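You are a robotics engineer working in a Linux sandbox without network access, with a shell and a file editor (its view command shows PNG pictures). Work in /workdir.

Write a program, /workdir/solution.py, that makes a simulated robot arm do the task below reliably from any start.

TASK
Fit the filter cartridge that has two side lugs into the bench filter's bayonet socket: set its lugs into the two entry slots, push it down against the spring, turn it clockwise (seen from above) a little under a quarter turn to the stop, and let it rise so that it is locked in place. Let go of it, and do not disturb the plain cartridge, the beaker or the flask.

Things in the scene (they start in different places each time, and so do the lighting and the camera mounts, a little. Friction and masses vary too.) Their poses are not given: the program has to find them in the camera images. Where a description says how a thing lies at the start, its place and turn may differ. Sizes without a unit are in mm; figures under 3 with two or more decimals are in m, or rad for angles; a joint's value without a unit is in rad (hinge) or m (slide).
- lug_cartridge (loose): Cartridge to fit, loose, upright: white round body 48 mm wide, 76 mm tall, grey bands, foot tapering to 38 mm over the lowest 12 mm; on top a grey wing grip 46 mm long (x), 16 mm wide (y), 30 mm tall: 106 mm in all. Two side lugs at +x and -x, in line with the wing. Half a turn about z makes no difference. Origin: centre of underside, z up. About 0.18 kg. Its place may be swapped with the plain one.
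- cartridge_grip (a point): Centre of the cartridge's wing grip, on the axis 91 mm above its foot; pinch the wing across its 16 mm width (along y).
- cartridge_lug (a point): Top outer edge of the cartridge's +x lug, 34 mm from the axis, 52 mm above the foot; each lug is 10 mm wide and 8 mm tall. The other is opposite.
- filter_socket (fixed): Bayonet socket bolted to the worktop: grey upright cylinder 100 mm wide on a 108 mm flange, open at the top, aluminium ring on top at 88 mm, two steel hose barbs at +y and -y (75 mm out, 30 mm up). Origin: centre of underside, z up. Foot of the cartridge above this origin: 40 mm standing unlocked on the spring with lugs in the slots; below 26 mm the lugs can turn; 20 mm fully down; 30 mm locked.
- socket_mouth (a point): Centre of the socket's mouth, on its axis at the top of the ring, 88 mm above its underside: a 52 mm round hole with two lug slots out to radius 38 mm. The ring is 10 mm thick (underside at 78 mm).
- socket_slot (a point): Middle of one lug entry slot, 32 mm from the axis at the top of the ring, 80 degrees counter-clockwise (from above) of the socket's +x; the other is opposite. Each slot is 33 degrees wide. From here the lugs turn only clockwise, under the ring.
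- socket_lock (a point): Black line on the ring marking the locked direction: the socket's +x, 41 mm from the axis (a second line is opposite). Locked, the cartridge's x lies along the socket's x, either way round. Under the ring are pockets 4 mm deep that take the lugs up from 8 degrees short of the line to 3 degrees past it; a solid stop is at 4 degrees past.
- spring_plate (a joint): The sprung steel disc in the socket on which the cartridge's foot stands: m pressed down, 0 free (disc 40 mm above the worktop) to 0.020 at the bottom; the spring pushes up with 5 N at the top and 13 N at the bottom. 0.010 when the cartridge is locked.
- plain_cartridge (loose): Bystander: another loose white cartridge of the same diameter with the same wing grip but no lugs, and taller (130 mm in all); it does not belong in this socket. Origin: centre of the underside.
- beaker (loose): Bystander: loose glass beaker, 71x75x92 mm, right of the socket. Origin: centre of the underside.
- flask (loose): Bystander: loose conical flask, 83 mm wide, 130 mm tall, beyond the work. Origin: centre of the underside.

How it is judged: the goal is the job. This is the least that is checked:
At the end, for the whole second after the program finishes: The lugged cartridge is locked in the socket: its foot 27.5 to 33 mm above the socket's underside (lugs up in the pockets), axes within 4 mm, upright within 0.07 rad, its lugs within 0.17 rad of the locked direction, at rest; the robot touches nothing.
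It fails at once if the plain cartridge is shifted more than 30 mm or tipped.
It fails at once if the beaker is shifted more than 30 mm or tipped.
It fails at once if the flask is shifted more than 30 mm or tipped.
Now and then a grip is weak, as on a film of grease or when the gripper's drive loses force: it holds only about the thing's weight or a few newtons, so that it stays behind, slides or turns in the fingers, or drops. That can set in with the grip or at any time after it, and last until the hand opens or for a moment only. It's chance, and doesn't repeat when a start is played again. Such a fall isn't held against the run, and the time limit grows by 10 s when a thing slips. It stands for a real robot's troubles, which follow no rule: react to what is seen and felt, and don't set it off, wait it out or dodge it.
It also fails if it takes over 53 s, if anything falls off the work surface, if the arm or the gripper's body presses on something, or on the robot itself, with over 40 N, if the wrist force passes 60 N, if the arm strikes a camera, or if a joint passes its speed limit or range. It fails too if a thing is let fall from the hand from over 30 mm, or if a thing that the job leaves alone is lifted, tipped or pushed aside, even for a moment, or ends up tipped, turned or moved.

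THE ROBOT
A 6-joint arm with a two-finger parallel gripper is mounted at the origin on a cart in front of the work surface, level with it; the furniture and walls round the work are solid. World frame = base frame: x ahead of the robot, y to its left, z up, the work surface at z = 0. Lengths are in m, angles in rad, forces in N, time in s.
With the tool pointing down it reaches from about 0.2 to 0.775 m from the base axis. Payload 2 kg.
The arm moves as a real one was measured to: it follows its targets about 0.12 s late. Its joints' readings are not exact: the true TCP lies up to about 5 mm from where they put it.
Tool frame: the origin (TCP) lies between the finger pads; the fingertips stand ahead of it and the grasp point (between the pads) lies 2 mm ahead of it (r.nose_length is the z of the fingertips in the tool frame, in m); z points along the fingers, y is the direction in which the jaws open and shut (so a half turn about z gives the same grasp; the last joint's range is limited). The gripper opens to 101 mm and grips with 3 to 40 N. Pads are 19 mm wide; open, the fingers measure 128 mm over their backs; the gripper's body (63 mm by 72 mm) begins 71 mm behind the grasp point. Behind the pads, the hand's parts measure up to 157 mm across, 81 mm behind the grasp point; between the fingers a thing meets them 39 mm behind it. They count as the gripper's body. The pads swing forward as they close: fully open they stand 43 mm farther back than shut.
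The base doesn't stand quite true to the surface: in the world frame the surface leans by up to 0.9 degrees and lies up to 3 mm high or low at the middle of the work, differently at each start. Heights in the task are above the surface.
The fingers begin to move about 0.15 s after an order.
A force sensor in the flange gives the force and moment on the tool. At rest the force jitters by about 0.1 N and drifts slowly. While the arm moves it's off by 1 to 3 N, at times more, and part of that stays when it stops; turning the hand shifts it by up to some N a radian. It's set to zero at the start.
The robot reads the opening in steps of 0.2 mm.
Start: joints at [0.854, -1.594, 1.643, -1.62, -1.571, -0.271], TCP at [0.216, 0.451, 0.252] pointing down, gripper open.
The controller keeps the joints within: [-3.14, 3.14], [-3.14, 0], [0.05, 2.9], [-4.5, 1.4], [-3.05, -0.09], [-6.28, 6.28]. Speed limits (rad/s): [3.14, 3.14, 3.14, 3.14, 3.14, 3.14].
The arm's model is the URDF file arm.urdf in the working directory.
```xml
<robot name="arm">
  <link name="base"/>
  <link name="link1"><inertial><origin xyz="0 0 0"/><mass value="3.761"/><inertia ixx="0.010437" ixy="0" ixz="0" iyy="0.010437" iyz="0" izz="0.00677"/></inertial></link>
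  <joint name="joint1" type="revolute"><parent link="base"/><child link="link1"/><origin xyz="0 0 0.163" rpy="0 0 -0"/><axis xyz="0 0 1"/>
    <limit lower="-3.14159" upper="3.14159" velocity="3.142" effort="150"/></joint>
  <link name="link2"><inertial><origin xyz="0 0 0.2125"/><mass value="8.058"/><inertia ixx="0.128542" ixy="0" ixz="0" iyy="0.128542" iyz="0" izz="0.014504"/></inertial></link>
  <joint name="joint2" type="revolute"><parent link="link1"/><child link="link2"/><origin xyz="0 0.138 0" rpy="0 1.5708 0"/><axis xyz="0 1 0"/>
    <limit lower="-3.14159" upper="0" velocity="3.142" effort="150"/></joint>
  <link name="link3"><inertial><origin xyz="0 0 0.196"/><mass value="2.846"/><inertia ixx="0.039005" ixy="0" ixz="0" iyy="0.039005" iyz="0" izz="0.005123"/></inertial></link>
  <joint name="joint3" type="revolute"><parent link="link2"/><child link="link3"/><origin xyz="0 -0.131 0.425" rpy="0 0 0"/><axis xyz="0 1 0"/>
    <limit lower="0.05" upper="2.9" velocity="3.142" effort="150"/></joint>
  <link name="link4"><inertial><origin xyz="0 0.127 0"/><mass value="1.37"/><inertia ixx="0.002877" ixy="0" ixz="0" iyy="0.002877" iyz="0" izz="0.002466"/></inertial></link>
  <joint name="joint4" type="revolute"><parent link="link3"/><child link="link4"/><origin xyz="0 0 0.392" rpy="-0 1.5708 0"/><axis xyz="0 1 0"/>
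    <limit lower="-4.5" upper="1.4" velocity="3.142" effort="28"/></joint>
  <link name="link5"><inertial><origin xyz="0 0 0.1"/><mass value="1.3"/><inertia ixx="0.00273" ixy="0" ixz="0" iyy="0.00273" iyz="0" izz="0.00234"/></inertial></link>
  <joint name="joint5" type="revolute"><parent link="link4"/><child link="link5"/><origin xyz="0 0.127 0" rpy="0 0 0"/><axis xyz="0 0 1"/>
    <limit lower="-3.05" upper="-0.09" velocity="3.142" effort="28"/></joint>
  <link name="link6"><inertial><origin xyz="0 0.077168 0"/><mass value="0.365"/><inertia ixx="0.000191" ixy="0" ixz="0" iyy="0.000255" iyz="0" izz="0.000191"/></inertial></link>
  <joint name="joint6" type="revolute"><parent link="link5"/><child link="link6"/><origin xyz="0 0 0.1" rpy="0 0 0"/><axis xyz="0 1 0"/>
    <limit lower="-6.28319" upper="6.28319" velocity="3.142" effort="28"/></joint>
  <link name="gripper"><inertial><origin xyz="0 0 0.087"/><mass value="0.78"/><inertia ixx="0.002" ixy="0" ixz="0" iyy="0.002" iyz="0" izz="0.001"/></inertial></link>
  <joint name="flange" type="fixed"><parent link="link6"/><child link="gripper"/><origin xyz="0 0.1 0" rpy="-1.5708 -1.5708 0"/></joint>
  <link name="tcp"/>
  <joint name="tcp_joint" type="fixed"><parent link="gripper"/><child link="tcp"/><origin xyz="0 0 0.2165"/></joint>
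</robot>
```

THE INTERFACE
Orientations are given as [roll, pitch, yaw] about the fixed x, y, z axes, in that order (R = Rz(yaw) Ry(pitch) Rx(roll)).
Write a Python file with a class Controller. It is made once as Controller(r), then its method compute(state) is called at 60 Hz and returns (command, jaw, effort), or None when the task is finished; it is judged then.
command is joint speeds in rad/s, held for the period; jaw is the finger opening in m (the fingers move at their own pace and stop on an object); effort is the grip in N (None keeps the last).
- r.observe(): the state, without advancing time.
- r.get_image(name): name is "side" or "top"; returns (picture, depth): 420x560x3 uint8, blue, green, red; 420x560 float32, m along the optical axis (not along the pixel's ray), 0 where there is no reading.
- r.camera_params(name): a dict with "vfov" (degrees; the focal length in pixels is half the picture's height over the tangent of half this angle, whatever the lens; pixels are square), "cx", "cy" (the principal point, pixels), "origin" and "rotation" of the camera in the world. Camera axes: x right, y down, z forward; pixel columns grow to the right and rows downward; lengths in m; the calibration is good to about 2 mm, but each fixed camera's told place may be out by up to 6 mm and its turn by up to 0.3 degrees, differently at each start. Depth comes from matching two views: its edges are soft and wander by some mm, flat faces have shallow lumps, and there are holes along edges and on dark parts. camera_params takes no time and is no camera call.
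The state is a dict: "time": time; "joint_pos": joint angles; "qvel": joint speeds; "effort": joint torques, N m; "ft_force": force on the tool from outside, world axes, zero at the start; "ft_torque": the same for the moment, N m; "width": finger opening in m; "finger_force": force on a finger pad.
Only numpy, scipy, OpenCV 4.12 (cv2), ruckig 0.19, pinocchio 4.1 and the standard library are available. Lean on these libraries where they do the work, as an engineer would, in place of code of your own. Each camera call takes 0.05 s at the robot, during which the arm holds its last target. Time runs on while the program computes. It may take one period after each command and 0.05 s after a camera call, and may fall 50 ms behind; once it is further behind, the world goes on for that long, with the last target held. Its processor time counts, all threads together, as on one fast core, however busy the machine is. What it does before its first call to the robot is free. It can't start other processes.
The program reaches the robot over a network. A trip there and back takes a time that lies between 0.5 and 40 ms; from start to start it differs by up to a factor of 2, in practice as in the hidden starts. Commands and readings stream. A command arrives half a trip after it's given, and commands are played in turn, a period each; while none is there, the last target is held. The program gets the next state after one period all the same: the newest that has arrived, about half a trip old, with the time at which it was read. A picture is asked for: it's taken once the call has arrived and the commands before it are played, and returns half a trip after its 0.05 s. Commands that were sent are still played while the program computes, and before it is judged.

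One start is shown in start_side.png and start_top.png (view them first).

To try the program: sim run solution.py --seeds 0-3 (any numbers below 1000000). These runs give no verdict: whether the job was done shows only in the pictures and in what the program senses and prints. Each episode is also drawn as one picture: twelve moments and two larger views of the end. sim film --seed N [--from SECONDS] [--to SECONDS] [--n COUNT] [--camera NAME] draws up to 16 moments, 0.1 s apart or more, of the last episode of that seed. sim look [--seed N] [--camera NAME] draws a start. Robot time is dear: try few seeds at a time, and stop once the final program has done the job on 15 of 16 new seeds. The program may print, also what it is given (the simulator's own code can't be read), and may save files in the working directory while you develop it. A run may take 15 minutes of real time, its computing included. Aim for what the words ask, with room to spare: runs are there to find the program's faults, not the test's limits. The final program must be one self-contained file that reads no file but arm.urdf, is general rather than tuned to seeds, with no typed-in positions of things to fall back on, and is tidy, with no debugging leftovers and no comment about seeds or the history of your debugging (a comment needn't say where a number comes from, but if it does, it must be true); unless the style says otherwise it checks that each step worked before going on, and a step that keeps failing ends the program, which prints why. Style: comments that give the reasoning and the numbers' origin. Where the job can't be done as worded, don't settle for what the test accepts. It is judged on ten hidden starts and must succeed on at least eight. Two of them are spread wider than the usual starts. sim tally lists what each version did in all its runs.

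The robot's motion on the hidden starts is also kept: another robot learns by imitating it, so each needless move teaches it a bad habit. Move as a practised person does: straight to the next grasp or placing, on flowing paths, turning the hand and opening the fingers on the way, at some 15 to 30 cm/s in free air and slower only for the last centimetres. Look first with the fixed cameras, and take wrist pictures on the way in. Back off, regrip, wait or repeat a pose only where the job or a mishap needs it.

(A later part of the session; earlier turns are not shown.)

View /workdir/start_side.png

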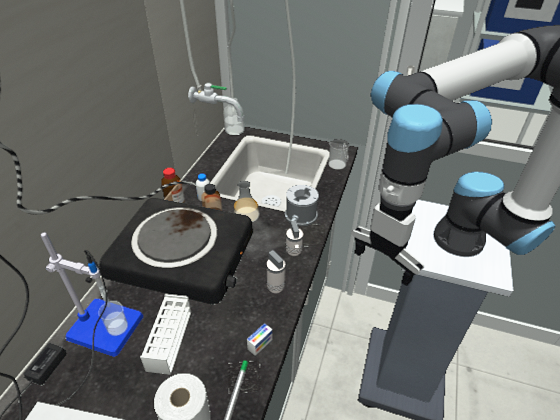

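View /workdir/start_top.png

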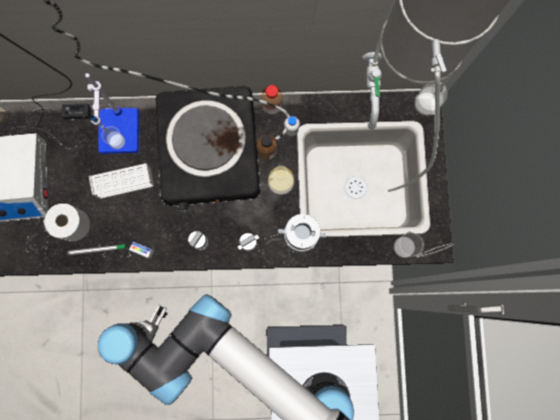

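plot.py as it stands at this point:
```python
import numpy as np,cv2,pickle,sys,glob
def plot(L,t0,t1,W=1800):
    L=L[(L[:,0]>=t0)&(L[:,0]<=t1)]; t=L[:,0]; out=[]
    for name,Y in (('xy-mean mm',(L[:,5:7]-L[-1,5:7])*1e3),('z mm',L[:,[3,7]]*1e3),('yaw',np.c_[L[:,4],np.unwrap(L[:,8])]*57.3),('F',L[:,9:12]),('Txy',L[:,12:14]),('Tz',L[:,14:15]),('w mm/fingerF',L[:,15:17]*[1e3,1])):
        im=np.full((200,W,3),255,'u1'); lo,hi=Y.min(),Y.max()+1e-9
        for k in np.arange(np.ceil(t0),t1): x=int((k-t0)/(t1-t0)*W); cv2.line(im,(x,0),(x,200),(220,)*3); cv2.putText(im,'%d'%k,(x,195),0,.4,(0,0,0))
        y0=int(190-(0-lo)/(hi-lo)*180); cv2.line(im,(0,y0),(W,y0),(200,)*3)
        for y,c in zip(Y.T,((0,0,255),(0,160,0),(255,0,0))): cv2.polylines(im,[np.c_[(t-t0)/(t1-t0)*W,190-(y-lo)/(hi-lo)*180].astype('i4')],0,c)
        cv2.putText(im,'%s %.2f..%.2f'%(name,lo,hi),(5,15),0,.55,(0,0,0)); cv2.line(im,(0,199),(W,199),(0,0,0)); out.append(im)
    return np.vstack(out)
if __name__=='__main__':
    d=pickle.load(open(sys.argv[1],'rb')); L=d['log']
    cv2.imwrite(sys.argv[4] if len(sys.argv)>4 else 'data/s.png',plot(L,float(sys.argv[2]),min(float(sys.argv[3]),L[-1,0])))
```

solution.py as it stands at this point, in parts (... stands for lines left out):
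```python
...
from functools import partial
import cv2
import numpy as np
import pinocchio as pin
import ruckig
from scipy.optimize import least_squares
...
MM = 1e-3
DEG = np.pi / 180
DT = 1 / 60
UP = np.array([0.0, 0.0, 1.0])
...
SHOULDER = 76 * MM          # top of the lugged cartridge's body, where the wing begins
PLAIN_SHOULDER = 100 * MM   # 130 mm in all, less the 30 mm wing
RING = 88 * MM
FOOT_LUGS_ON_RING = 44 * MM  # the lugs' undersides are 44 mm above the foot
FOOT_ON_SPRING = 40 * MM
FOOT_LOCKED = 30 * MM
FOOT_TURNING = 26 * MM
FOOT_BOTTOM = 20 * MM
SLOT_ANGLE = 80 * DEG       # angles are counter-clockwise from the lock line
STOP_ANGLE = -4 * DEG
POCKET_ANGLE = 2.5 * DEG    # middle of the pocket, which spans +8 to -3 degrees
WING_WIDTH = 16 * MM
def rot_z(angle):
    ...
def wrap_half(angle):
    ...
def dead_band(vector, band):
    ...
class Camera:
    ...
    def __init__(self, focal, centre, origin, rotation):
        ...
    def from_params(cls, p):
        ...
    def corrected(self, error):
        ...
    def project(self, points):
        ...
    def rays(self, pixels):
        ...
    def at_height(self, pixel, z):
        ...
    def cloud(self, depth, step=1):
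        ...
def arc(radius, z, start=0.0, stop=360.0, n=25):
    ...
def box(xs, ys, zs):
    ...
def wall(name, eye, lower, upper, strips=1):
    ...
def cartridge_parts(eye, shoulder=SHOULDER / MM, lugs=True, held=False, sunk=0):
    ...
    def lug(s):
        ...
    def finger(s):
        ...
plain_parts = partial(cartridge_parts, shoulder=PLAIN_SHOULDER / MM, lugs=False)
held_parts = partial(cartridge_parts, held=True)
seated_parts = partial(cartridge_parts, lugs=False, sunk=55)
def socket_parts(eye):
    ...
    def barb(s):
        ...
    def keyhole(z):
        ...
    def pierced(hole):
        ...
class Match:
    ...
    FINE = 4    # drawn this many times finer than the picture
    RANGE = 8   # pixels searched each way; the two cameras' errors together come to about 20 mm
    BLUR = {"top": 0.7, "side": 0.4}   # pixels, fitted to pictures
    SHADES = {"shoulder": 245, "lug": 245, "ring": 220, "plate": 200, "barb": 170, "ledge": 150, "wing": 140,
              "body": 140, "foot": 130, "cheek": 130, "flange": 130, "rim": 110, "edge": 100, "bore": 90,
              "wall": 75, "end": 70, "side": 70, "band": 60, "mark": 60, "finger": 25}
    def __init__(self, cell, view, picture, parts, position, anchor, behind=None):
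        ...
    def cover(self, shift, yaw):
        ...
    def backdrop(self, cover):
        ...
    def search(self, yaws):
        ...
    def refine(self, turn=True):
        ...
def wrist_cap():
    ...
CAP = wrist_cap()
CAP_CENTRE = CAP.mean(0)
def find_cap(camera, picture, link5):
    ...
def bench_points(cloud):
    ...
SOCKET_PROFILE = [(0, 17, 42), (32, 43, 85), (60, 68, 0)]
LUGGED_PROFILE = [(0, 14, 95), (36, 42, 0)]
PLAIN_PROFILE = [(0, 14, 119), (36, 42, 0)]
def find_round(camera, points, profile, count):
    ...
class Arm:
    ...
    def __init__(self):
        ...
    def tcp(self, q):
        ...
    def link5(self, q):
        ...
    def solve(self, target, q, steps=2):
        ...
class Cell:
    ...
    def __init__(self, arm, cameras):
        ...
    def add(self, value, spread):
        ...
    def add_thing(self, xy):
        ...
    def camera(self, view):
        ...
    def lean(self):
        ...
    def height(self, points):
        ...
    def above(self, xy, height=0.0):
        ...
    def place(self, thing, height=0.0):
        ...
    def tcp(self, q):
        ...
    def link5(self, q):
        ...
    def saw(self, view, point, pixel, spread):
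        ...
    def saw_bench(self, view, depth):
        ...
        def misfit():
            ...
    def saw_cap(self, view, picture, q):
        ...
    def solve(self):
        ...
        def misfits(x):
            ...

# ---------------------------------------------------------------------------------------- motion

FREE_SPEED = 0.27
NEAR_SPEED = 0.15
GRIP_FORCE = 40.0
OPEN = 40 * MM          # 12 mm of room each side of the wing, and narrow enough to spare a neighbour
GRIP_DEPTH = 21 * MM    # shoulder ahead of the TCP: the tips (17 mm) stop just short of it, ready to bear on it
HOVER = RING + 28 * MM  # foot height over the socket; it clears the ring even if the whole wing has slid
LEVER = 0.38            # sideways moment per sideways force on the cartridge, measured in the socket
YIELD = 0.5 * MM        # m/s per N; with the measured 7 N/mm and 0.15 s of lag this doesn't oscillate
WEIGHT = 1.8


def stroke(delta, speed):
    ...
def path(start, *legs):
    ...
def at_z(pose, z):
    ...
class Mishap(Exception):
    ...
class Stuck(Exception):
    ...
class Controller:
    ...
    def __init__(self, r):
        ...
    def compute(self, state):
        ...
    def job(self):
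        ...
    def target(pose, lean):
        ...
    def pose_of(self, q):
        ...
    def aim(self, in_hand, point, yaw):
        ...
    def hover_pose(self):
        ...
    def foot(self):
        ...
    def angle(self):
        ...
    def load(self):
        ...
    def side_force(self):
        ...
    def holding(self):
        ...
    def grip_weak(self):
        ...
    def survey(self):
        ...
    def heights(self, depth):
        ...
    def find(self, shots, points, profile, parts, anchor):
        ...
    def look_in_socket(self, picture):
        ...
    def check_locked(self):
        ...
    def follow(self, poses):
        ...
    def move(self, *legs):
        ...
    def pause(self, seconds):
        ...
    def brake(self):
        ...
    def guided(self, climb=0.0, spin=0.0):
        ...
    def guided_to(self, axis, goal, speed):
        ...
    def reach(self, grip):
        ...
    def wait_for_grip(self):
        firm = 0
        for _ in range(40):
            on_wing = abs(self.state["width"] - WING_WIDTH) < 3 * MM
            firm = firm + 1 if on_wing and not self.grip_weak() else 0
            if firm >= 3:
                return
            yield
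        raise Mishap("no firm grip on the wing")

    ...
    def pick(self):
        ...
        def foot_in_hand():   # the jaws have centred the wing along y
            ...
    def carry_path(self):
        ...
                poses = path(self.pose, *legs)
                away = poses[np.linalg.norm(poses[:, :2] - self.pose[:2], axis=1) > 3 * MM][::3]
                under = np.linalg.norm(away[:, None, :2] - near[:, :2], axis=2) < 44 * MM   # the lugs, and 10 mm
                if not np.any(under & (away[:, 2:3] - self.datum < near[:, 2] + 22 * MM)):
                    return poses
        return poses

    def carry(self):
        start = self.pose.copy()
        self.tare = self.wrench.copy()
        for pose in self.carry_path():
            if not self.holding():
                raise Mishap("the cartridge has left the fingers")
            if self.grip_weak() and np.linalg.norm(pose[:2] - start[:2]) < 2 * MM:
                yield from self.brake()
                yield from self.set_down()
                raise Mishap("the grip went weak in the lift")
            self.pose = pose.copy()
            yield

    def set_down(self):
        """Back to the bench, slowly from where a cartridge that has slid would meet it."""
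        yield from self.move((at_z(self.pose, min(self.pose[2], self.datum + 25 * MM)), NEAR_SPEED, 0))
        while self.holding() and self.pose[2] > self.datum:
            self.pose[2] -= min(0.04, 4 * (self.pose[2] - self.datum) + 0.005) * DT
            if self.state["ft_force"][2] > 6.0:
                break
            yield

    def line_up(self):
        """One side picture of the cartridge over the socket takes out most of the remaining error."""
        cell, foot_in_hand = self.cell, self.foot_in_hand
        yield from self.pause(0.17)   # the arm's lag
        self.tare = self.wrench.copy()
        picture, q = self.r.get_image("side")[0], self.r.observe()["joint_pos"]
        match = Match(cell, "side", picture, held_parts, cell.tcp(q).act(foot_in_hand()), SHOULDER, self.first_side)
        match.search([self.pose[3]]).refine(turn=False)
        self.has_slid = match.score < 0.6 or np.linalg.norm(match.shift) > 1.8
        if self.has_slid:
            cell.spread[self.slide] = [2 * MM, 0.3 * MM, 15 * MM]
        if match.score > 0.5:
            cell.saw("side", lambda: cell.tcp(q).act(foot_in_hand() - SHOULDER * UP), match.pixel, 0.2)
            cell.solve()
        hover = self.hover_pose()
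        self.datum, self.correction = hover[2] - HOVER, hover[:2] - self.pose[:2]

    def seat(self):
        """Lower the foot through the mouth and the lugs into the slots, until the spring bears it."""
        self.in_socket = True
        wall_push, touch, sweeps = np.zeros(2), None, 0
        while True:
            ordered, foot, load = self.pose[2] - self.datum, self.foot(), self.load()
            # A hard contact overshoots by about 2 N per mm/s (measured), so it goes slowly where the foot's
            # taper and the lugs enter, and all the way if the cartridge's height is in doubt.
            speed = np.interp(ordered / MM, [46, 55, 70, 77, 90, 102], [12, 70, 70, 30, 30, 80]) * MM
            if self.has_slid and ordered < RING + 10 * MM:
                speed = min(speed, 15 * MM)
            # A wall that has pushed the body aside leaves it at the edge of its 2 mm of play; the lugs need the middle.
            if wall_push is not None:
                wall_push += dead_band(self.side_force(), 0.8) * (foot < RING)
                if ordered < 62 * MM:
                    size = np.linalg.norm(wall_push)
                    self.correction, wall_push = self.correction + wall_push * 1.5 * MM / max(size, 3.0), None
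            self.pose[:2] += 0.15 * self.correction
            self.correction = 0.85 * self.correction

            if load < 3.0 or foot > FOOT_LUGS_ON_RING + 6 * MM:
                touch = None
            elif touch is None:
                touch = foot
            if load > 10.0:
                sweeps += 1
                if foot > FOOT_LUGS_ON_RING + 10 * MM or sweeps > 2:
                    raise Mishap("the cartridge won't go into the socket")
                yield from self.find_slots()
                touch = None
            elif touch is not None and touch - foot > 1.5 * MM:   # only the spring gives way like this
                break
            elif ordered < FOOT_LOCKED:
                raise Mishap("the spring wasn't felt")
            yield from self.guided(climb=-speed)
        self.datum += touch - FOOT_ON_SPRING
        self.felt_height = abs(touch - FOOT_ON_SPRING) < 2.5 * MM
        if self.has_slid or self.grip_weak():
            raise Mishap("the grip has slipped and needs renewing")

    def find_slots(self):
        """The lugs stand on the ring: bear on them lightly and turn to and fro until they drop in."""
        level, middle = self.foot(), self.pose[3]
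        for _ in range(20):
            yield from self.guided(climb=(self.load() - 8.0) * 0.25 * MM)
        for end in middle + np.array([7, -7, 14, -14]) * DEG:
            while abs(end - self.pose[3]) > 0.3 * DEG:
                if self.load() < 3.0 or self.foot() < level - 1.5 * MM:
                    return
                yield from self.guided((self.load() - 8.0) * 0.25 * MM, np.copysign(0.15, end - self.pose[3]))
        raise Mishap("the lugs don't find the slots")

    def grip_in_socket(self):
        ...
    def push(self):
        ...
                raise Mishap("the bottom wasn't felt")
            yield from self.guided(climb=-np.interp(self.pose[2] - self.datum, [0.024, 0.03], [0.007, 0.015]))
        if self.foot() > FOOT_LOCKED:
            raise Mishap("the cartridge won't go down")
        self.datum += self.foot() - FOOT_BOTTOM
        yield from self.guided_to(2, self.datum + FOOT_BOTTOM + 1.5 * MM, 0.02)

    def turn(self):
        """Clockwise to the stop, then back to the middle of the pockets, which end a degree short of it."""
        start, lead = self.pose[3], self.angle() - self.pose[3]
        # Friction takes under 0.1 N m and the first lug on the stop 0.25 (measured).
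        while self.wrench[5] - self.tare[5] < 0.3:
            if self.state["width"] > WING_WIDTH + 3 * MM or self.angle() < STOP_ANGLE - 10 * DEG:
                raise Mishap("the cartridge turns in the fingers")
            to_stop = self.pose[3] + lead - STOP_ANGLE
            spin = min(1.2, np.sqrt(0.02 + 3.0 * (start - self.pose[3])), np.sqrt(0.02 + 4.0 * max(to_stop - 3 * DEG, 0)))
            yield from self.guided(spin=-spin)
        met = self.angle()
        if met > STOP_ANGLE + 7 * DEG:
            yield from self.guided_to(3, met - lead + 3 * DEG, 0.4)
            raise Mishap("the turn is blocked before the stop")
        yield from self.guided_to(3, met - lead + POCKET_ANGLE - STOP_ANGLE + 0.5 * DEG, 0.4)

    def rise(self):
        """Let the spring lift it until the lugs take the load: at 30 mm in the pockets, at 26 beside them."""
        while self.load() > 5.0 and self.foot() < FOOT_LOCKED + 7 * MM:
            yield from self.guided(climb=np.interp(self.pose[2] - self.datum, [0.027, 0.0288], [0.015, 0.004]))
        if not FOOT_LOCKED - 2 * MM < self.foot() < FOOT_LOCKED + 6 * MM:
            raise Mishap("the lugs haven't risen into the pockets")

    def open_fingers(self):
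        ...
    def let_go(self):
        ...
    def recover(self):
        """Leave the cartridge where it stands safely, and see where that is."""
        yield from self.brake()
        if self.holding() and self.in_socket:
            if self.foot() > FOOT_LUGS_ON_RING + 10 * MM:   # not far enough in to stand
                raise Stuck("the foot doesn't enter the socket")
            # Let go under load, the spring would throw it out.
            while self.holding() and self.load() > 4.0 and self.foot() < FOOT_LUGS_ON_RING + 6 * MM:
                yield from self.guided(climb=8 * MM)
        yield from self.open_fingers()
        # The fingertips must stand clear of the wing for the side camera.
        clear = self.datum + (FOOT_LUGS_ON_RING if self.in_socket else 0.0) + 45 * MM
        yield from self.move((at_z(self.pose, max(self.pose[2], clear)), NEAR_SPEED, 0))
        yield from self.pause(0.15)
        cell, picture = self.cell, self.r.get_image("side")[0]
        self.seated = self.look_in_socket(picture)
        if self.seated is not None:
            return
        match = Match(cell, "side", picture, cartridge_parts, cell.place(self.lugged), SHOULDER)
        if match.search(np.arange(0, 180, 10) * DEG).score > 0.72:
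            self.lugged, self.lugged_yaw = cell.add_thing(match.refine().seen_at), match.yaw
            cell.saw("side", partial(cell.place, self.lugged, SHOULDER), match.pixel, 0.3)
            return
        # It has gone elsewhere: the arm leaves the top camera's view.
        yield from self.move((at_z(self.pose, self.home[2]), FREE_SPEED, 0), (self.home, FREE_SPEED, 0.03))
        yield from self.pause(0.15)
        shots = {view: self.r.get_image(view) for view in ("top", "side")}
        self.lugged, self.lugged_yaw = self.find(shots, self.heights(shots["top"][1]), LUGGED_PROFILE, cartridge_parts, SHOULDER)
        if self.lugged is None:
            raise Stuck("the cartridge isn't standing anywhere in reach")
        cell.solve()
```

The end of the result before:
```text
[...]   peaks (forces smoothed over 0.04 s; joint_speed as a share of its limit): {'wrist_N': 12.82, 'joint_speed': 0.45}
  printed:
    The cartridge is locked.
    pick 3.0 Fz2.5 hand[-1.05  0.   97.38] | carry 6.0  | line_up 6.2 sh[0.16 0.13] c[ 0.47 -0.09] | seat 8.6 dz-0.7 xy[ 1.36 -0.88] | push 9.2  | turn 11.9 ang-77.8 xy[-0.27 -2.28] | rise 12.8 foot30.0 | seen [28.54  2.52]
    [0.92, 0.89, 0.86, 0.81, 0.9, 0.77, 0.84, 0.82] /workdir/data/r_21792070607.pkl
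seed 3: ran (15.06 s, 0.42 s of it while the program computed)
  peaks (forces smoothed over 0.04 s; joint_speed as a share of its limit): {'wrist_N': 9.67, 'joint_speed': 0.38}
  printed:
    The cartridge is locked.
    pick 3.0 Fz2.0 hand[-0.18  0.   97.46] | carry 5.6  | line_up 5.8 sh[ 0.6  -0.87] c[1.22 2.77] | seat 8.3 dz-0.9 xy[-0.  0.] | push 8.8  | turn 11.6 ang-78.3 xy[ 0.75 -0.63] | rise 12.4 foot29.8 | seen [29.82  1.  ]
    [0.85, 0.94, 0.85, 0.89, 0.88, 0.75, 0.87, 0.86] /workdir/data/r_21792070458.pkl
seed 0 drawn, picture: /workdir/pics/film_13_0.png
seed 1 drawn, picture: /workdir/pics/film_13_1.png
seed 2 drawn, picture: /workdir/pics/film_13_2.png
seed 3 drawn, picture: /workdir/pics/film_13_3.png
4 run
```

```bash
cd /workdir; python3 plot.py data/r_21792071265.pkl 6 16 data/a.png; python3 plot.py data/r_21792070607.pkl 6 16 data/b.png
```

View /workdir/data/a.png

View /workdir/data/b.png

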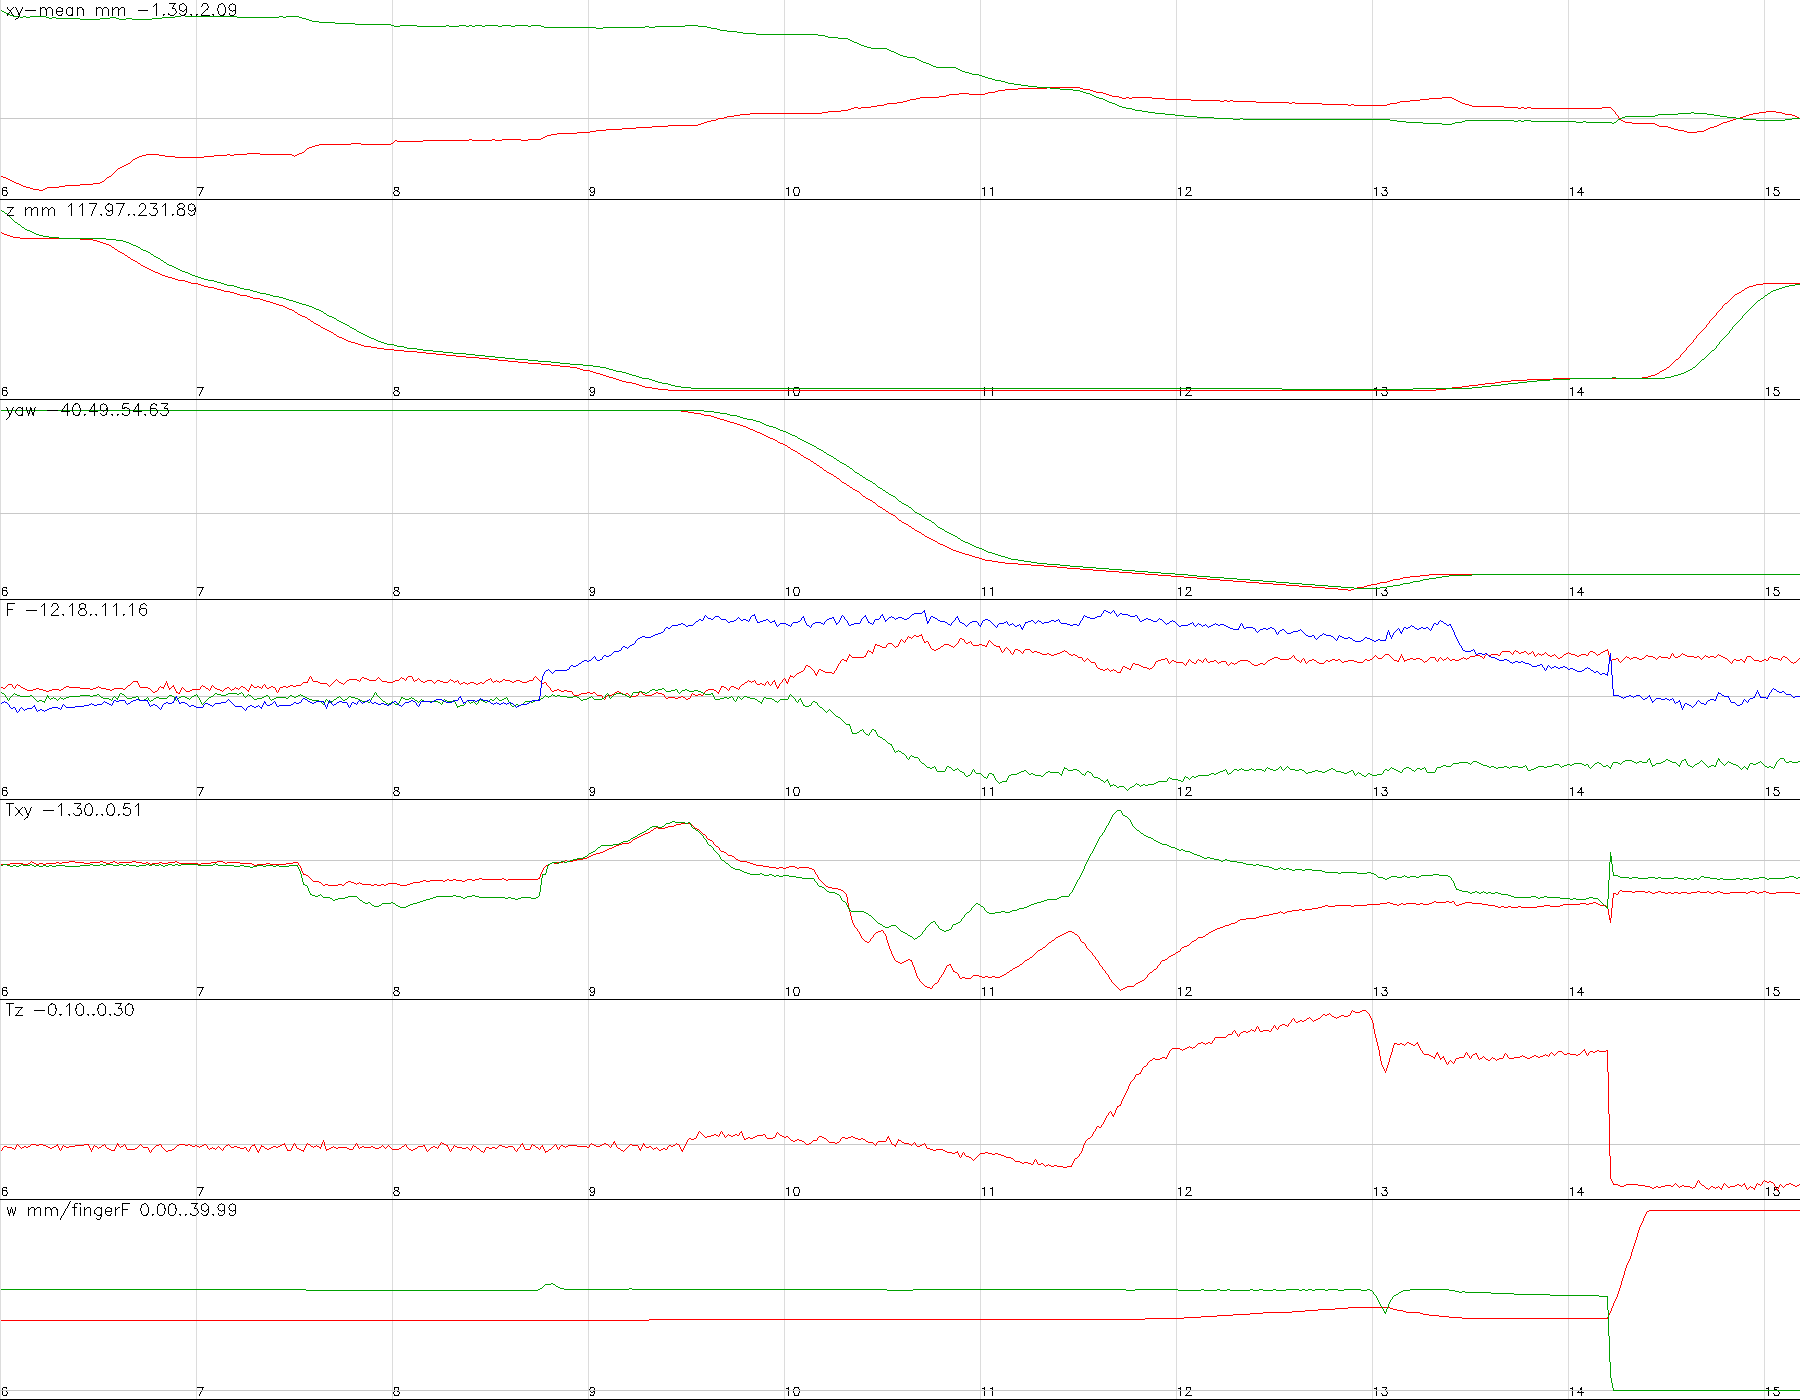

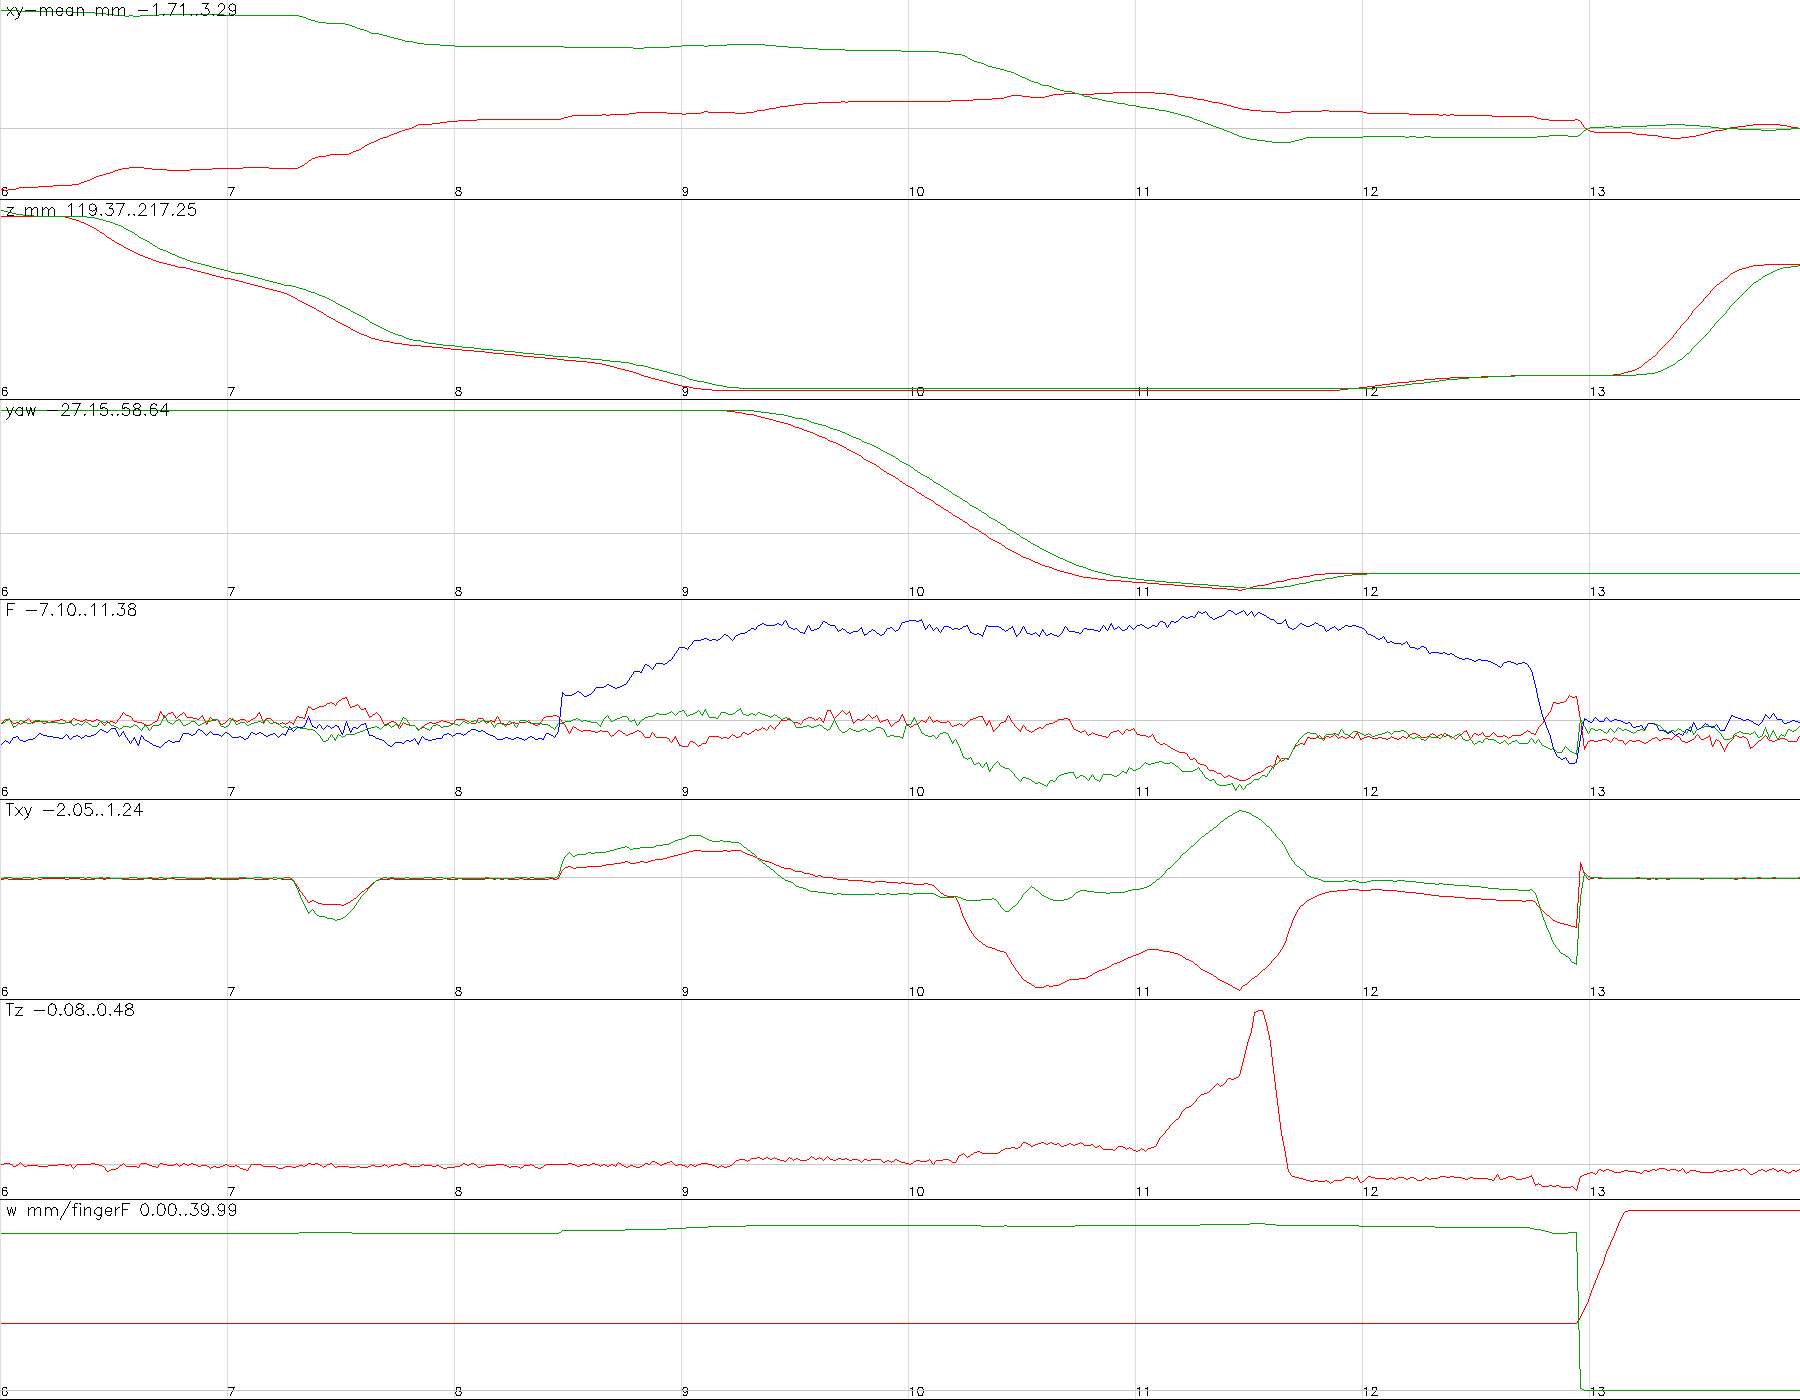

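```bash
cd /workdir; cat > ed.py <<'E'
def edit(fn,*pairs):
    s=open(fn).read()
    for a,b in pairs:
        assert s.count(a)==1,(s.count(a),a)
        s=s.replace(a,b)
    open(fn,'w').write(s)
def between(fn,a,b,new):
    s=open(fn).read(); i=s.index(a); j=s.index(b,i) if b else len(s); open(fn,'w').write(s[:i]+new+s[j:])
E
python3 - <<'E'
from ed import *
f='part2.py'
between(f,"    def turn(self)","    def rise(self)",'''    def turn(self):
        """Clockwise to the stop, then back to the middle of the pockets, which end a degree short of it."""
        start, lead, width = self.pose[3], self.angle() - self.pose[3], self.state["width"]
        # Friction takes about 0.1 N m (measured). A weak grip can't give much more: the wing prises it open.
        while self.wrench[5] - self.tare[5] < 0.3 and self.state["width"] < width + 1 * MM:
            if self.angle() < STOP_ANGLE - 10 * DEG:
                raise Mishap("the stop wasn't felt")
            # It starts gently in case the lugs aren't under the ring, and creeps for the last 3 degrees.
            turned, to_go = start - self.pose[3], self.pose[3] + lead - STOP_ANGLE - 3 * DEG
            yield from self.guided(spin=-min(1.2, np.sqrt(0.03 + 4.0 * max(min(turned, to_go), 0))))
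        met = self.angle()
        if met > STOP_ANGLE + 7 * DEG:
            yield from self.guided_to(3, met - lead + 3 * DEG, 0.4)
            raise Mishap("the turn is blocked before the stop")
        # The pictures give the angle to about a degree, so a stop felt far from there is mostly give in the grip.
        yield from self.guided_to(3, POCKET_ANGLE + np.clip(met - STOP_ANGLE, -DEG, 2 * DEG) - lead, 0.4)

''')
between(f,"    def seat(self)","    def find_slots(self)",'''    def seat(self):
        """Lower the foot through the mouth and the lugs into the slots, until the spring bears it."""
        self.in_socket = True
        yield from self.enter()
        touch, sweeps = None, 0
        while touch is None or touch - self.foot() < 1.5 * MM:   # only the spring gives way like this
            if self.load() > 10.0:
                sweeps += 1
                if sweeps > 2:
                    raise Mishap("the lugs stay on the ring")
                yield from self.find_slots()
            if self.foot() < FOOT_LOCKED:
                raise Mishap("the spring wasn't felt")
            touch = None if self.load() < 3.0 else touch or self.foot()   # it starts at 5 N
            # A hard contact overshoots by about 2 N per mm/s (measured), so the lugs go in slowly.
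            yield from self.guided(climb=-13 * MM)
        self.datum += touch - FOOT_ON_SPRING
        self.felt_height = abs(touch - FOOT_ON_SPRING) < 3 * MM
        if self.has_slid or self.grip_weak():
            raise Mishap("the grip has slipped and needs renewing")

    def enter(self):
        """Lower the body into the mouth, to where the lugs are 3 mm over the ring."""
        wall_push, centred, held_up = np.zeros(2), False, 0
        while (ordered := self.pose[2] - self.datum) > FOOT_LUGS_ON_RING + 3 * MM:
            speed = np.interp(ordered / MM, [47, 54, 90, 104], [13, 35, 35, 80]) * MM
            if self.has_slid and ordered < RING + 12 * MM:
                speed = min(speed, 15 * MM)
            if self.load() > 7.0:   # on the taper this passes as the hand gives way sideways
                speed, held_up = (7.0 - self.load()) * 0.2 * MM, held_up + 1
                if held_up > 60:
                    raise Mishap("the foot won't go into the mouth")
            # Pushed aside by the wall, the body is at the edge of its 2 mm of play; the lugs need the middle.
            if ordered < RING:
                wall_push += dead_band(self.side_force(), 0.5)
            if ordered < 62 * MM and not centred:
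                centred = True
                self.correction += 1.5 * MM * wall_push / max(np.linalg.norm(wall_push), 2.0)
            self.pose[:2] += 0.15 * self.correction
            self.correction *= 0.85
            yield from self.guided(climb=-speed)

''')
between(f,"    def carry(self)","    def line_up(self)",'''    def carry(self):
        start, self.carried = self.pose.copy(), self.carry_path()
        for pose in self.carried:
            if not self.holding():
                raise Mishap("the cartridge has left the fingers")
            if self.grip_weak() and np.linalg.norm(pose[:2] - start[:2]) < 2 * MM:
                yield from self.brake()
                yield from self.set_down()
                raise Mishap("the grip went weak in the lift")
            self.pose = pose.copy()
            yield

    def set_down(self):
        """Back to the bench, slowly from the height at which a cartridge that has slid could meet it."""
        yield from self.move((at_z(self.pose, min(self.pose[2], self.datum + 26 * MM)), NEAR_SPEED, 0))
        while self.holding() and self.pose[2] > self.datum and self.state["ft_force"][2] < 4.0:
            self.pose[2] -= 18 * MM * DT
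            yield

    def put_back(self):
        """Retrace the carry and stand the cartridge where it was, to be gripped afresh."""
        bench = self.carried[0]
        over = at_z(bench, self.carried[:, 2].max())
        yield from self.move((at_z(self.pose, over[2]), NEAR_SPEED, 0), (over, FREE_SPEED, 0.01))
        self.datum, self.in_socket = bench[2], False
        yield from self.set_down()

''')
edit(f,('''        if self.holding() and self.in_socket:
            if self.foot() > FOOT_LUGS_ON_RING + 10 * MM:   # not far enough in to stand
                raise Stuck("the foot doesn't enter the socket")
''','''        if self.holding() and self.in_socket and self.foot() > FOOT_LUGS_ON_RING + 10 * MM:
            yield from self.put_back()   # it isn't far enough in to stand
        elif self.holding() and self.in_socket:
'''),("GRIP_DEPTH = 21 * MM ","GRIP_DEPTH = 22 * MM "),
('''            if firm >= 3:
                return
''','''            if firm >= 3:
                return
            # The tips swing forward as they close; should they meet the shoulder, the hand gives way.
            self.pose[2] += max(self.state["ft_force"][2] - 10.0, 0.0) * 0.25 * MM * DT
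'''))
E
cat part1.py part2.py > solution.py; cat solution.py dev_tail.py > dev.py; sim run dev.py --seeds 10-17 | grep -v drawn
```

```text
seed 10: ran (14.24 s, 0.38 s of it while the program computed)
  peaks (forces smoothed over 0.04 s; joint_speed as a share of its limit): {'wrist_N': 10.73, 'joint_speed': 0.69}
  printed:
    The cartridge is locked.
    pick 3.0 Fz1.6 hand[ 0.32  0.   97.6 ] | carry 4.9  | line_up 5.1 sh[-0.6   0.77] c[-0.49 -3.57] | seat 7.8 dz-0.1 xy[-0.  0.] | push 8.3  | turn 10.9 ang-78.4 xy[0.12 2.25] | rise 11.7 foot30.0 | seen [30.28  4.07]
    [0.89, 0.93, 0.92, 0.93, 0.92, 0.94, 0.88, 0.94] /workdir/data/r_21875130813.pkl
seed 11: ran (14.27 s, 0.33 s of it while the program computed)
  peaks (forces smoothed over 0.04 s; joint_speed as a share of its limit): {'wrist_N': 10.03, 'joint_speed': 0.38}
  printed:
    The cartridge is locked.
    pick 3.2 Fz2.5 hand[-0.99  0.   97.73] | carry 4.9  | line_up 5.0 sh[-0.06  0.13] c[-0.07 -0.39] | seat 7.8 dz-0.5 xy[-0.  0.] | push 8.3  | turn 10.9 ang-78.5 xy[-0.03  0.01] | rise 11.7 foot30.0 | seen [28.9   2.07]
    [0.85, 0.86, 0.91, 0.76, 0.91, 0.7, 0.82, 0.8] /workdir/data/r_21875033555.pkl
seed 12: ran (15.12 s, 0.35 s of it while the program computed)
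  peaks (forces smoothed over 0.04 s; joint_speed as a share of its limit): {'wrist_N': 10.31, 'joint_speed': 0.38}
  printed:
    The cartridge is locked.
    pick 3.0 Fz2.0 hand[-0.7   0.   97.22] | carry 5.7  | line_up 5.8 sh[-0.16 -0.19] c[-0.57  0.42] | seat 8.6 dz-0.9 xy[ 0.53 -1.58] | push 9.1  | turn 11.7 ang-78.4 xy[-0.16 -0.31] | rise 12.6 foot30.1 | seen [30.47 -2.13]
    [0.88, 0.93, 0.93, 0.92, 0.92, 0.85, 0.87, 0.89] /workdir/data/r_21875013516.pkl
seed 13: ran (15.68 s, 0.33 s of it while the program computed)
  peaks (forces smoothed over 0.04 s; joint_speed as a share of its limit): {'wrist_N': 10.29, 'joint_speed': 0.38}
  printed:
    The cartridge is locked.
    pick 2.8 Fz2.5 hand[-1.09  0.   97.7 ] | carry 6.2  | line_up 6.4 sh[0.02 0.  ] c[-0.02  0.01] | seat 9.2 dz-1.1 xy[ 0.13 -1.64] | push 9.7  | turn 12.3 ang-78.5 xy[-0.26 -0.34] | rise 13.2 foot29.9 | seen [29.14 -0.48]
    [0.89, 0.92, 0.95, 0.89, 0.93, 0.92, 0.89, 0.88] /workdir/data/r_21875014728.pkl
seed 14: ran (14.55 s, 0.36 s of it while the program computed)
  peaks (forces smoothed over 0.04 s; joint_speed as a share of its limit): {'wrist_N': 11.01, 'joint_speed': 0.38}
  printed:
    The cartridge is locked.
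    pick 2.7 Fz2.1 hand[-0.03  0.   97.59] | carry 5.1  | line_up 5.3 sh[-0.6  -0.16] c[-1.61 -0.05] | seat 8.0 dz-0.6 xy[-0.01  0.  ] | push 8.5  | turn 11.1 ang-78.5 xy[-0.28 -0.41] | rise 12.0 foot30.1 | seen [28.48  0.75]
    [0.89, 0.93, 0.86, 0.88, 0.91, 0.87, 0.89, 0.88] /workdir/data/r_21895530849.pkl
seed 15: stopped at 7.40 s: the arm or the gripper's body pressed on something with over 40 N (7.4 s, 0.35 s of it while the program computed)
  peaks (forces smoothed over 0.04 s; joint_speed as a share of its limit): {'wrist_N': 46.08, 'joint_speed': 0.79}
  printed:
    Exception ignored in: <generator object Controller.job at 0x7fa0649d71f0>
    Traceback (most recent call last):
      File "/workdir/dev.py", line 530, in job
        yield from self.pick()
      File "/workdir/dev.py", line 992, in g
        finally: s.ev.append('%s %.1f %s'%(n,s.state['time'],info(s)))
      File "/workdir/dev.py", line 994, in <lambda>
        wrap('pick',lambda s:'Fz%.1f hand%s'%(s.wrench[2],s.foot_in_hand()/MM))
    AttributeError: 'Controller' object has no attribute 'foot_in_hand'
seed 16: ran (15.05 s, 0.36 s of it while the program computed)
  peaks (forces smoothed over 0.04 s; joint_speed as a share of its limit): {'wrist_N': 9.73, 'joint_speed': 0.38}
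  printed:
    The cartridge is locked.
    pick 3.0 Fz2.4 hand[-0.46  0.   98.09] | carry 5.7  | line_up 5.8 sh[-0.08 -0.16] c[-0.42  0.48] | seat 8.6 dz-0.8 xy[ 0.54 -1.44] | push 9.1  | turn 11.7 ang-78.6 xy[-0.05  0.01] | rise 12.5 foot30.0 | seen [30.07  1.44]
    [0.89, 0.92, 0.89, 0.82, 0.86, 0.83, 0.84, 0.86] /workdir/data/r_21897811990.pkl
seed 17: ran (14.01 s, 0.32 s of it while the program computed)
  peaks (forces smoothed over 0.04 s; joint_speed as a share of its limit): {'wrist_N': 9.48, 'joint_speed': 0.38}
  printed:
    The cartridge is locked.
    pick 3.2 Fz2.4 hand[-0.28  0.   97.87] | carry 4.7  | line_up 4.8 sh[ 0.23 -0.02] c[0.55 0.12] | seat 7.6 dz-0.5 xy[-0.  0.] | push 8.1  | turn 10.6 ang-77.6 xy[0.1  0.72] | rise 11.4 foot30.1 | seen [30.01  2.89]
    [0.86, 0.84, 0.84, 0.87, 0.91, 0.85, 0.87, 0.88] /workdir/data/r_21898605720.pkl
8 run
```

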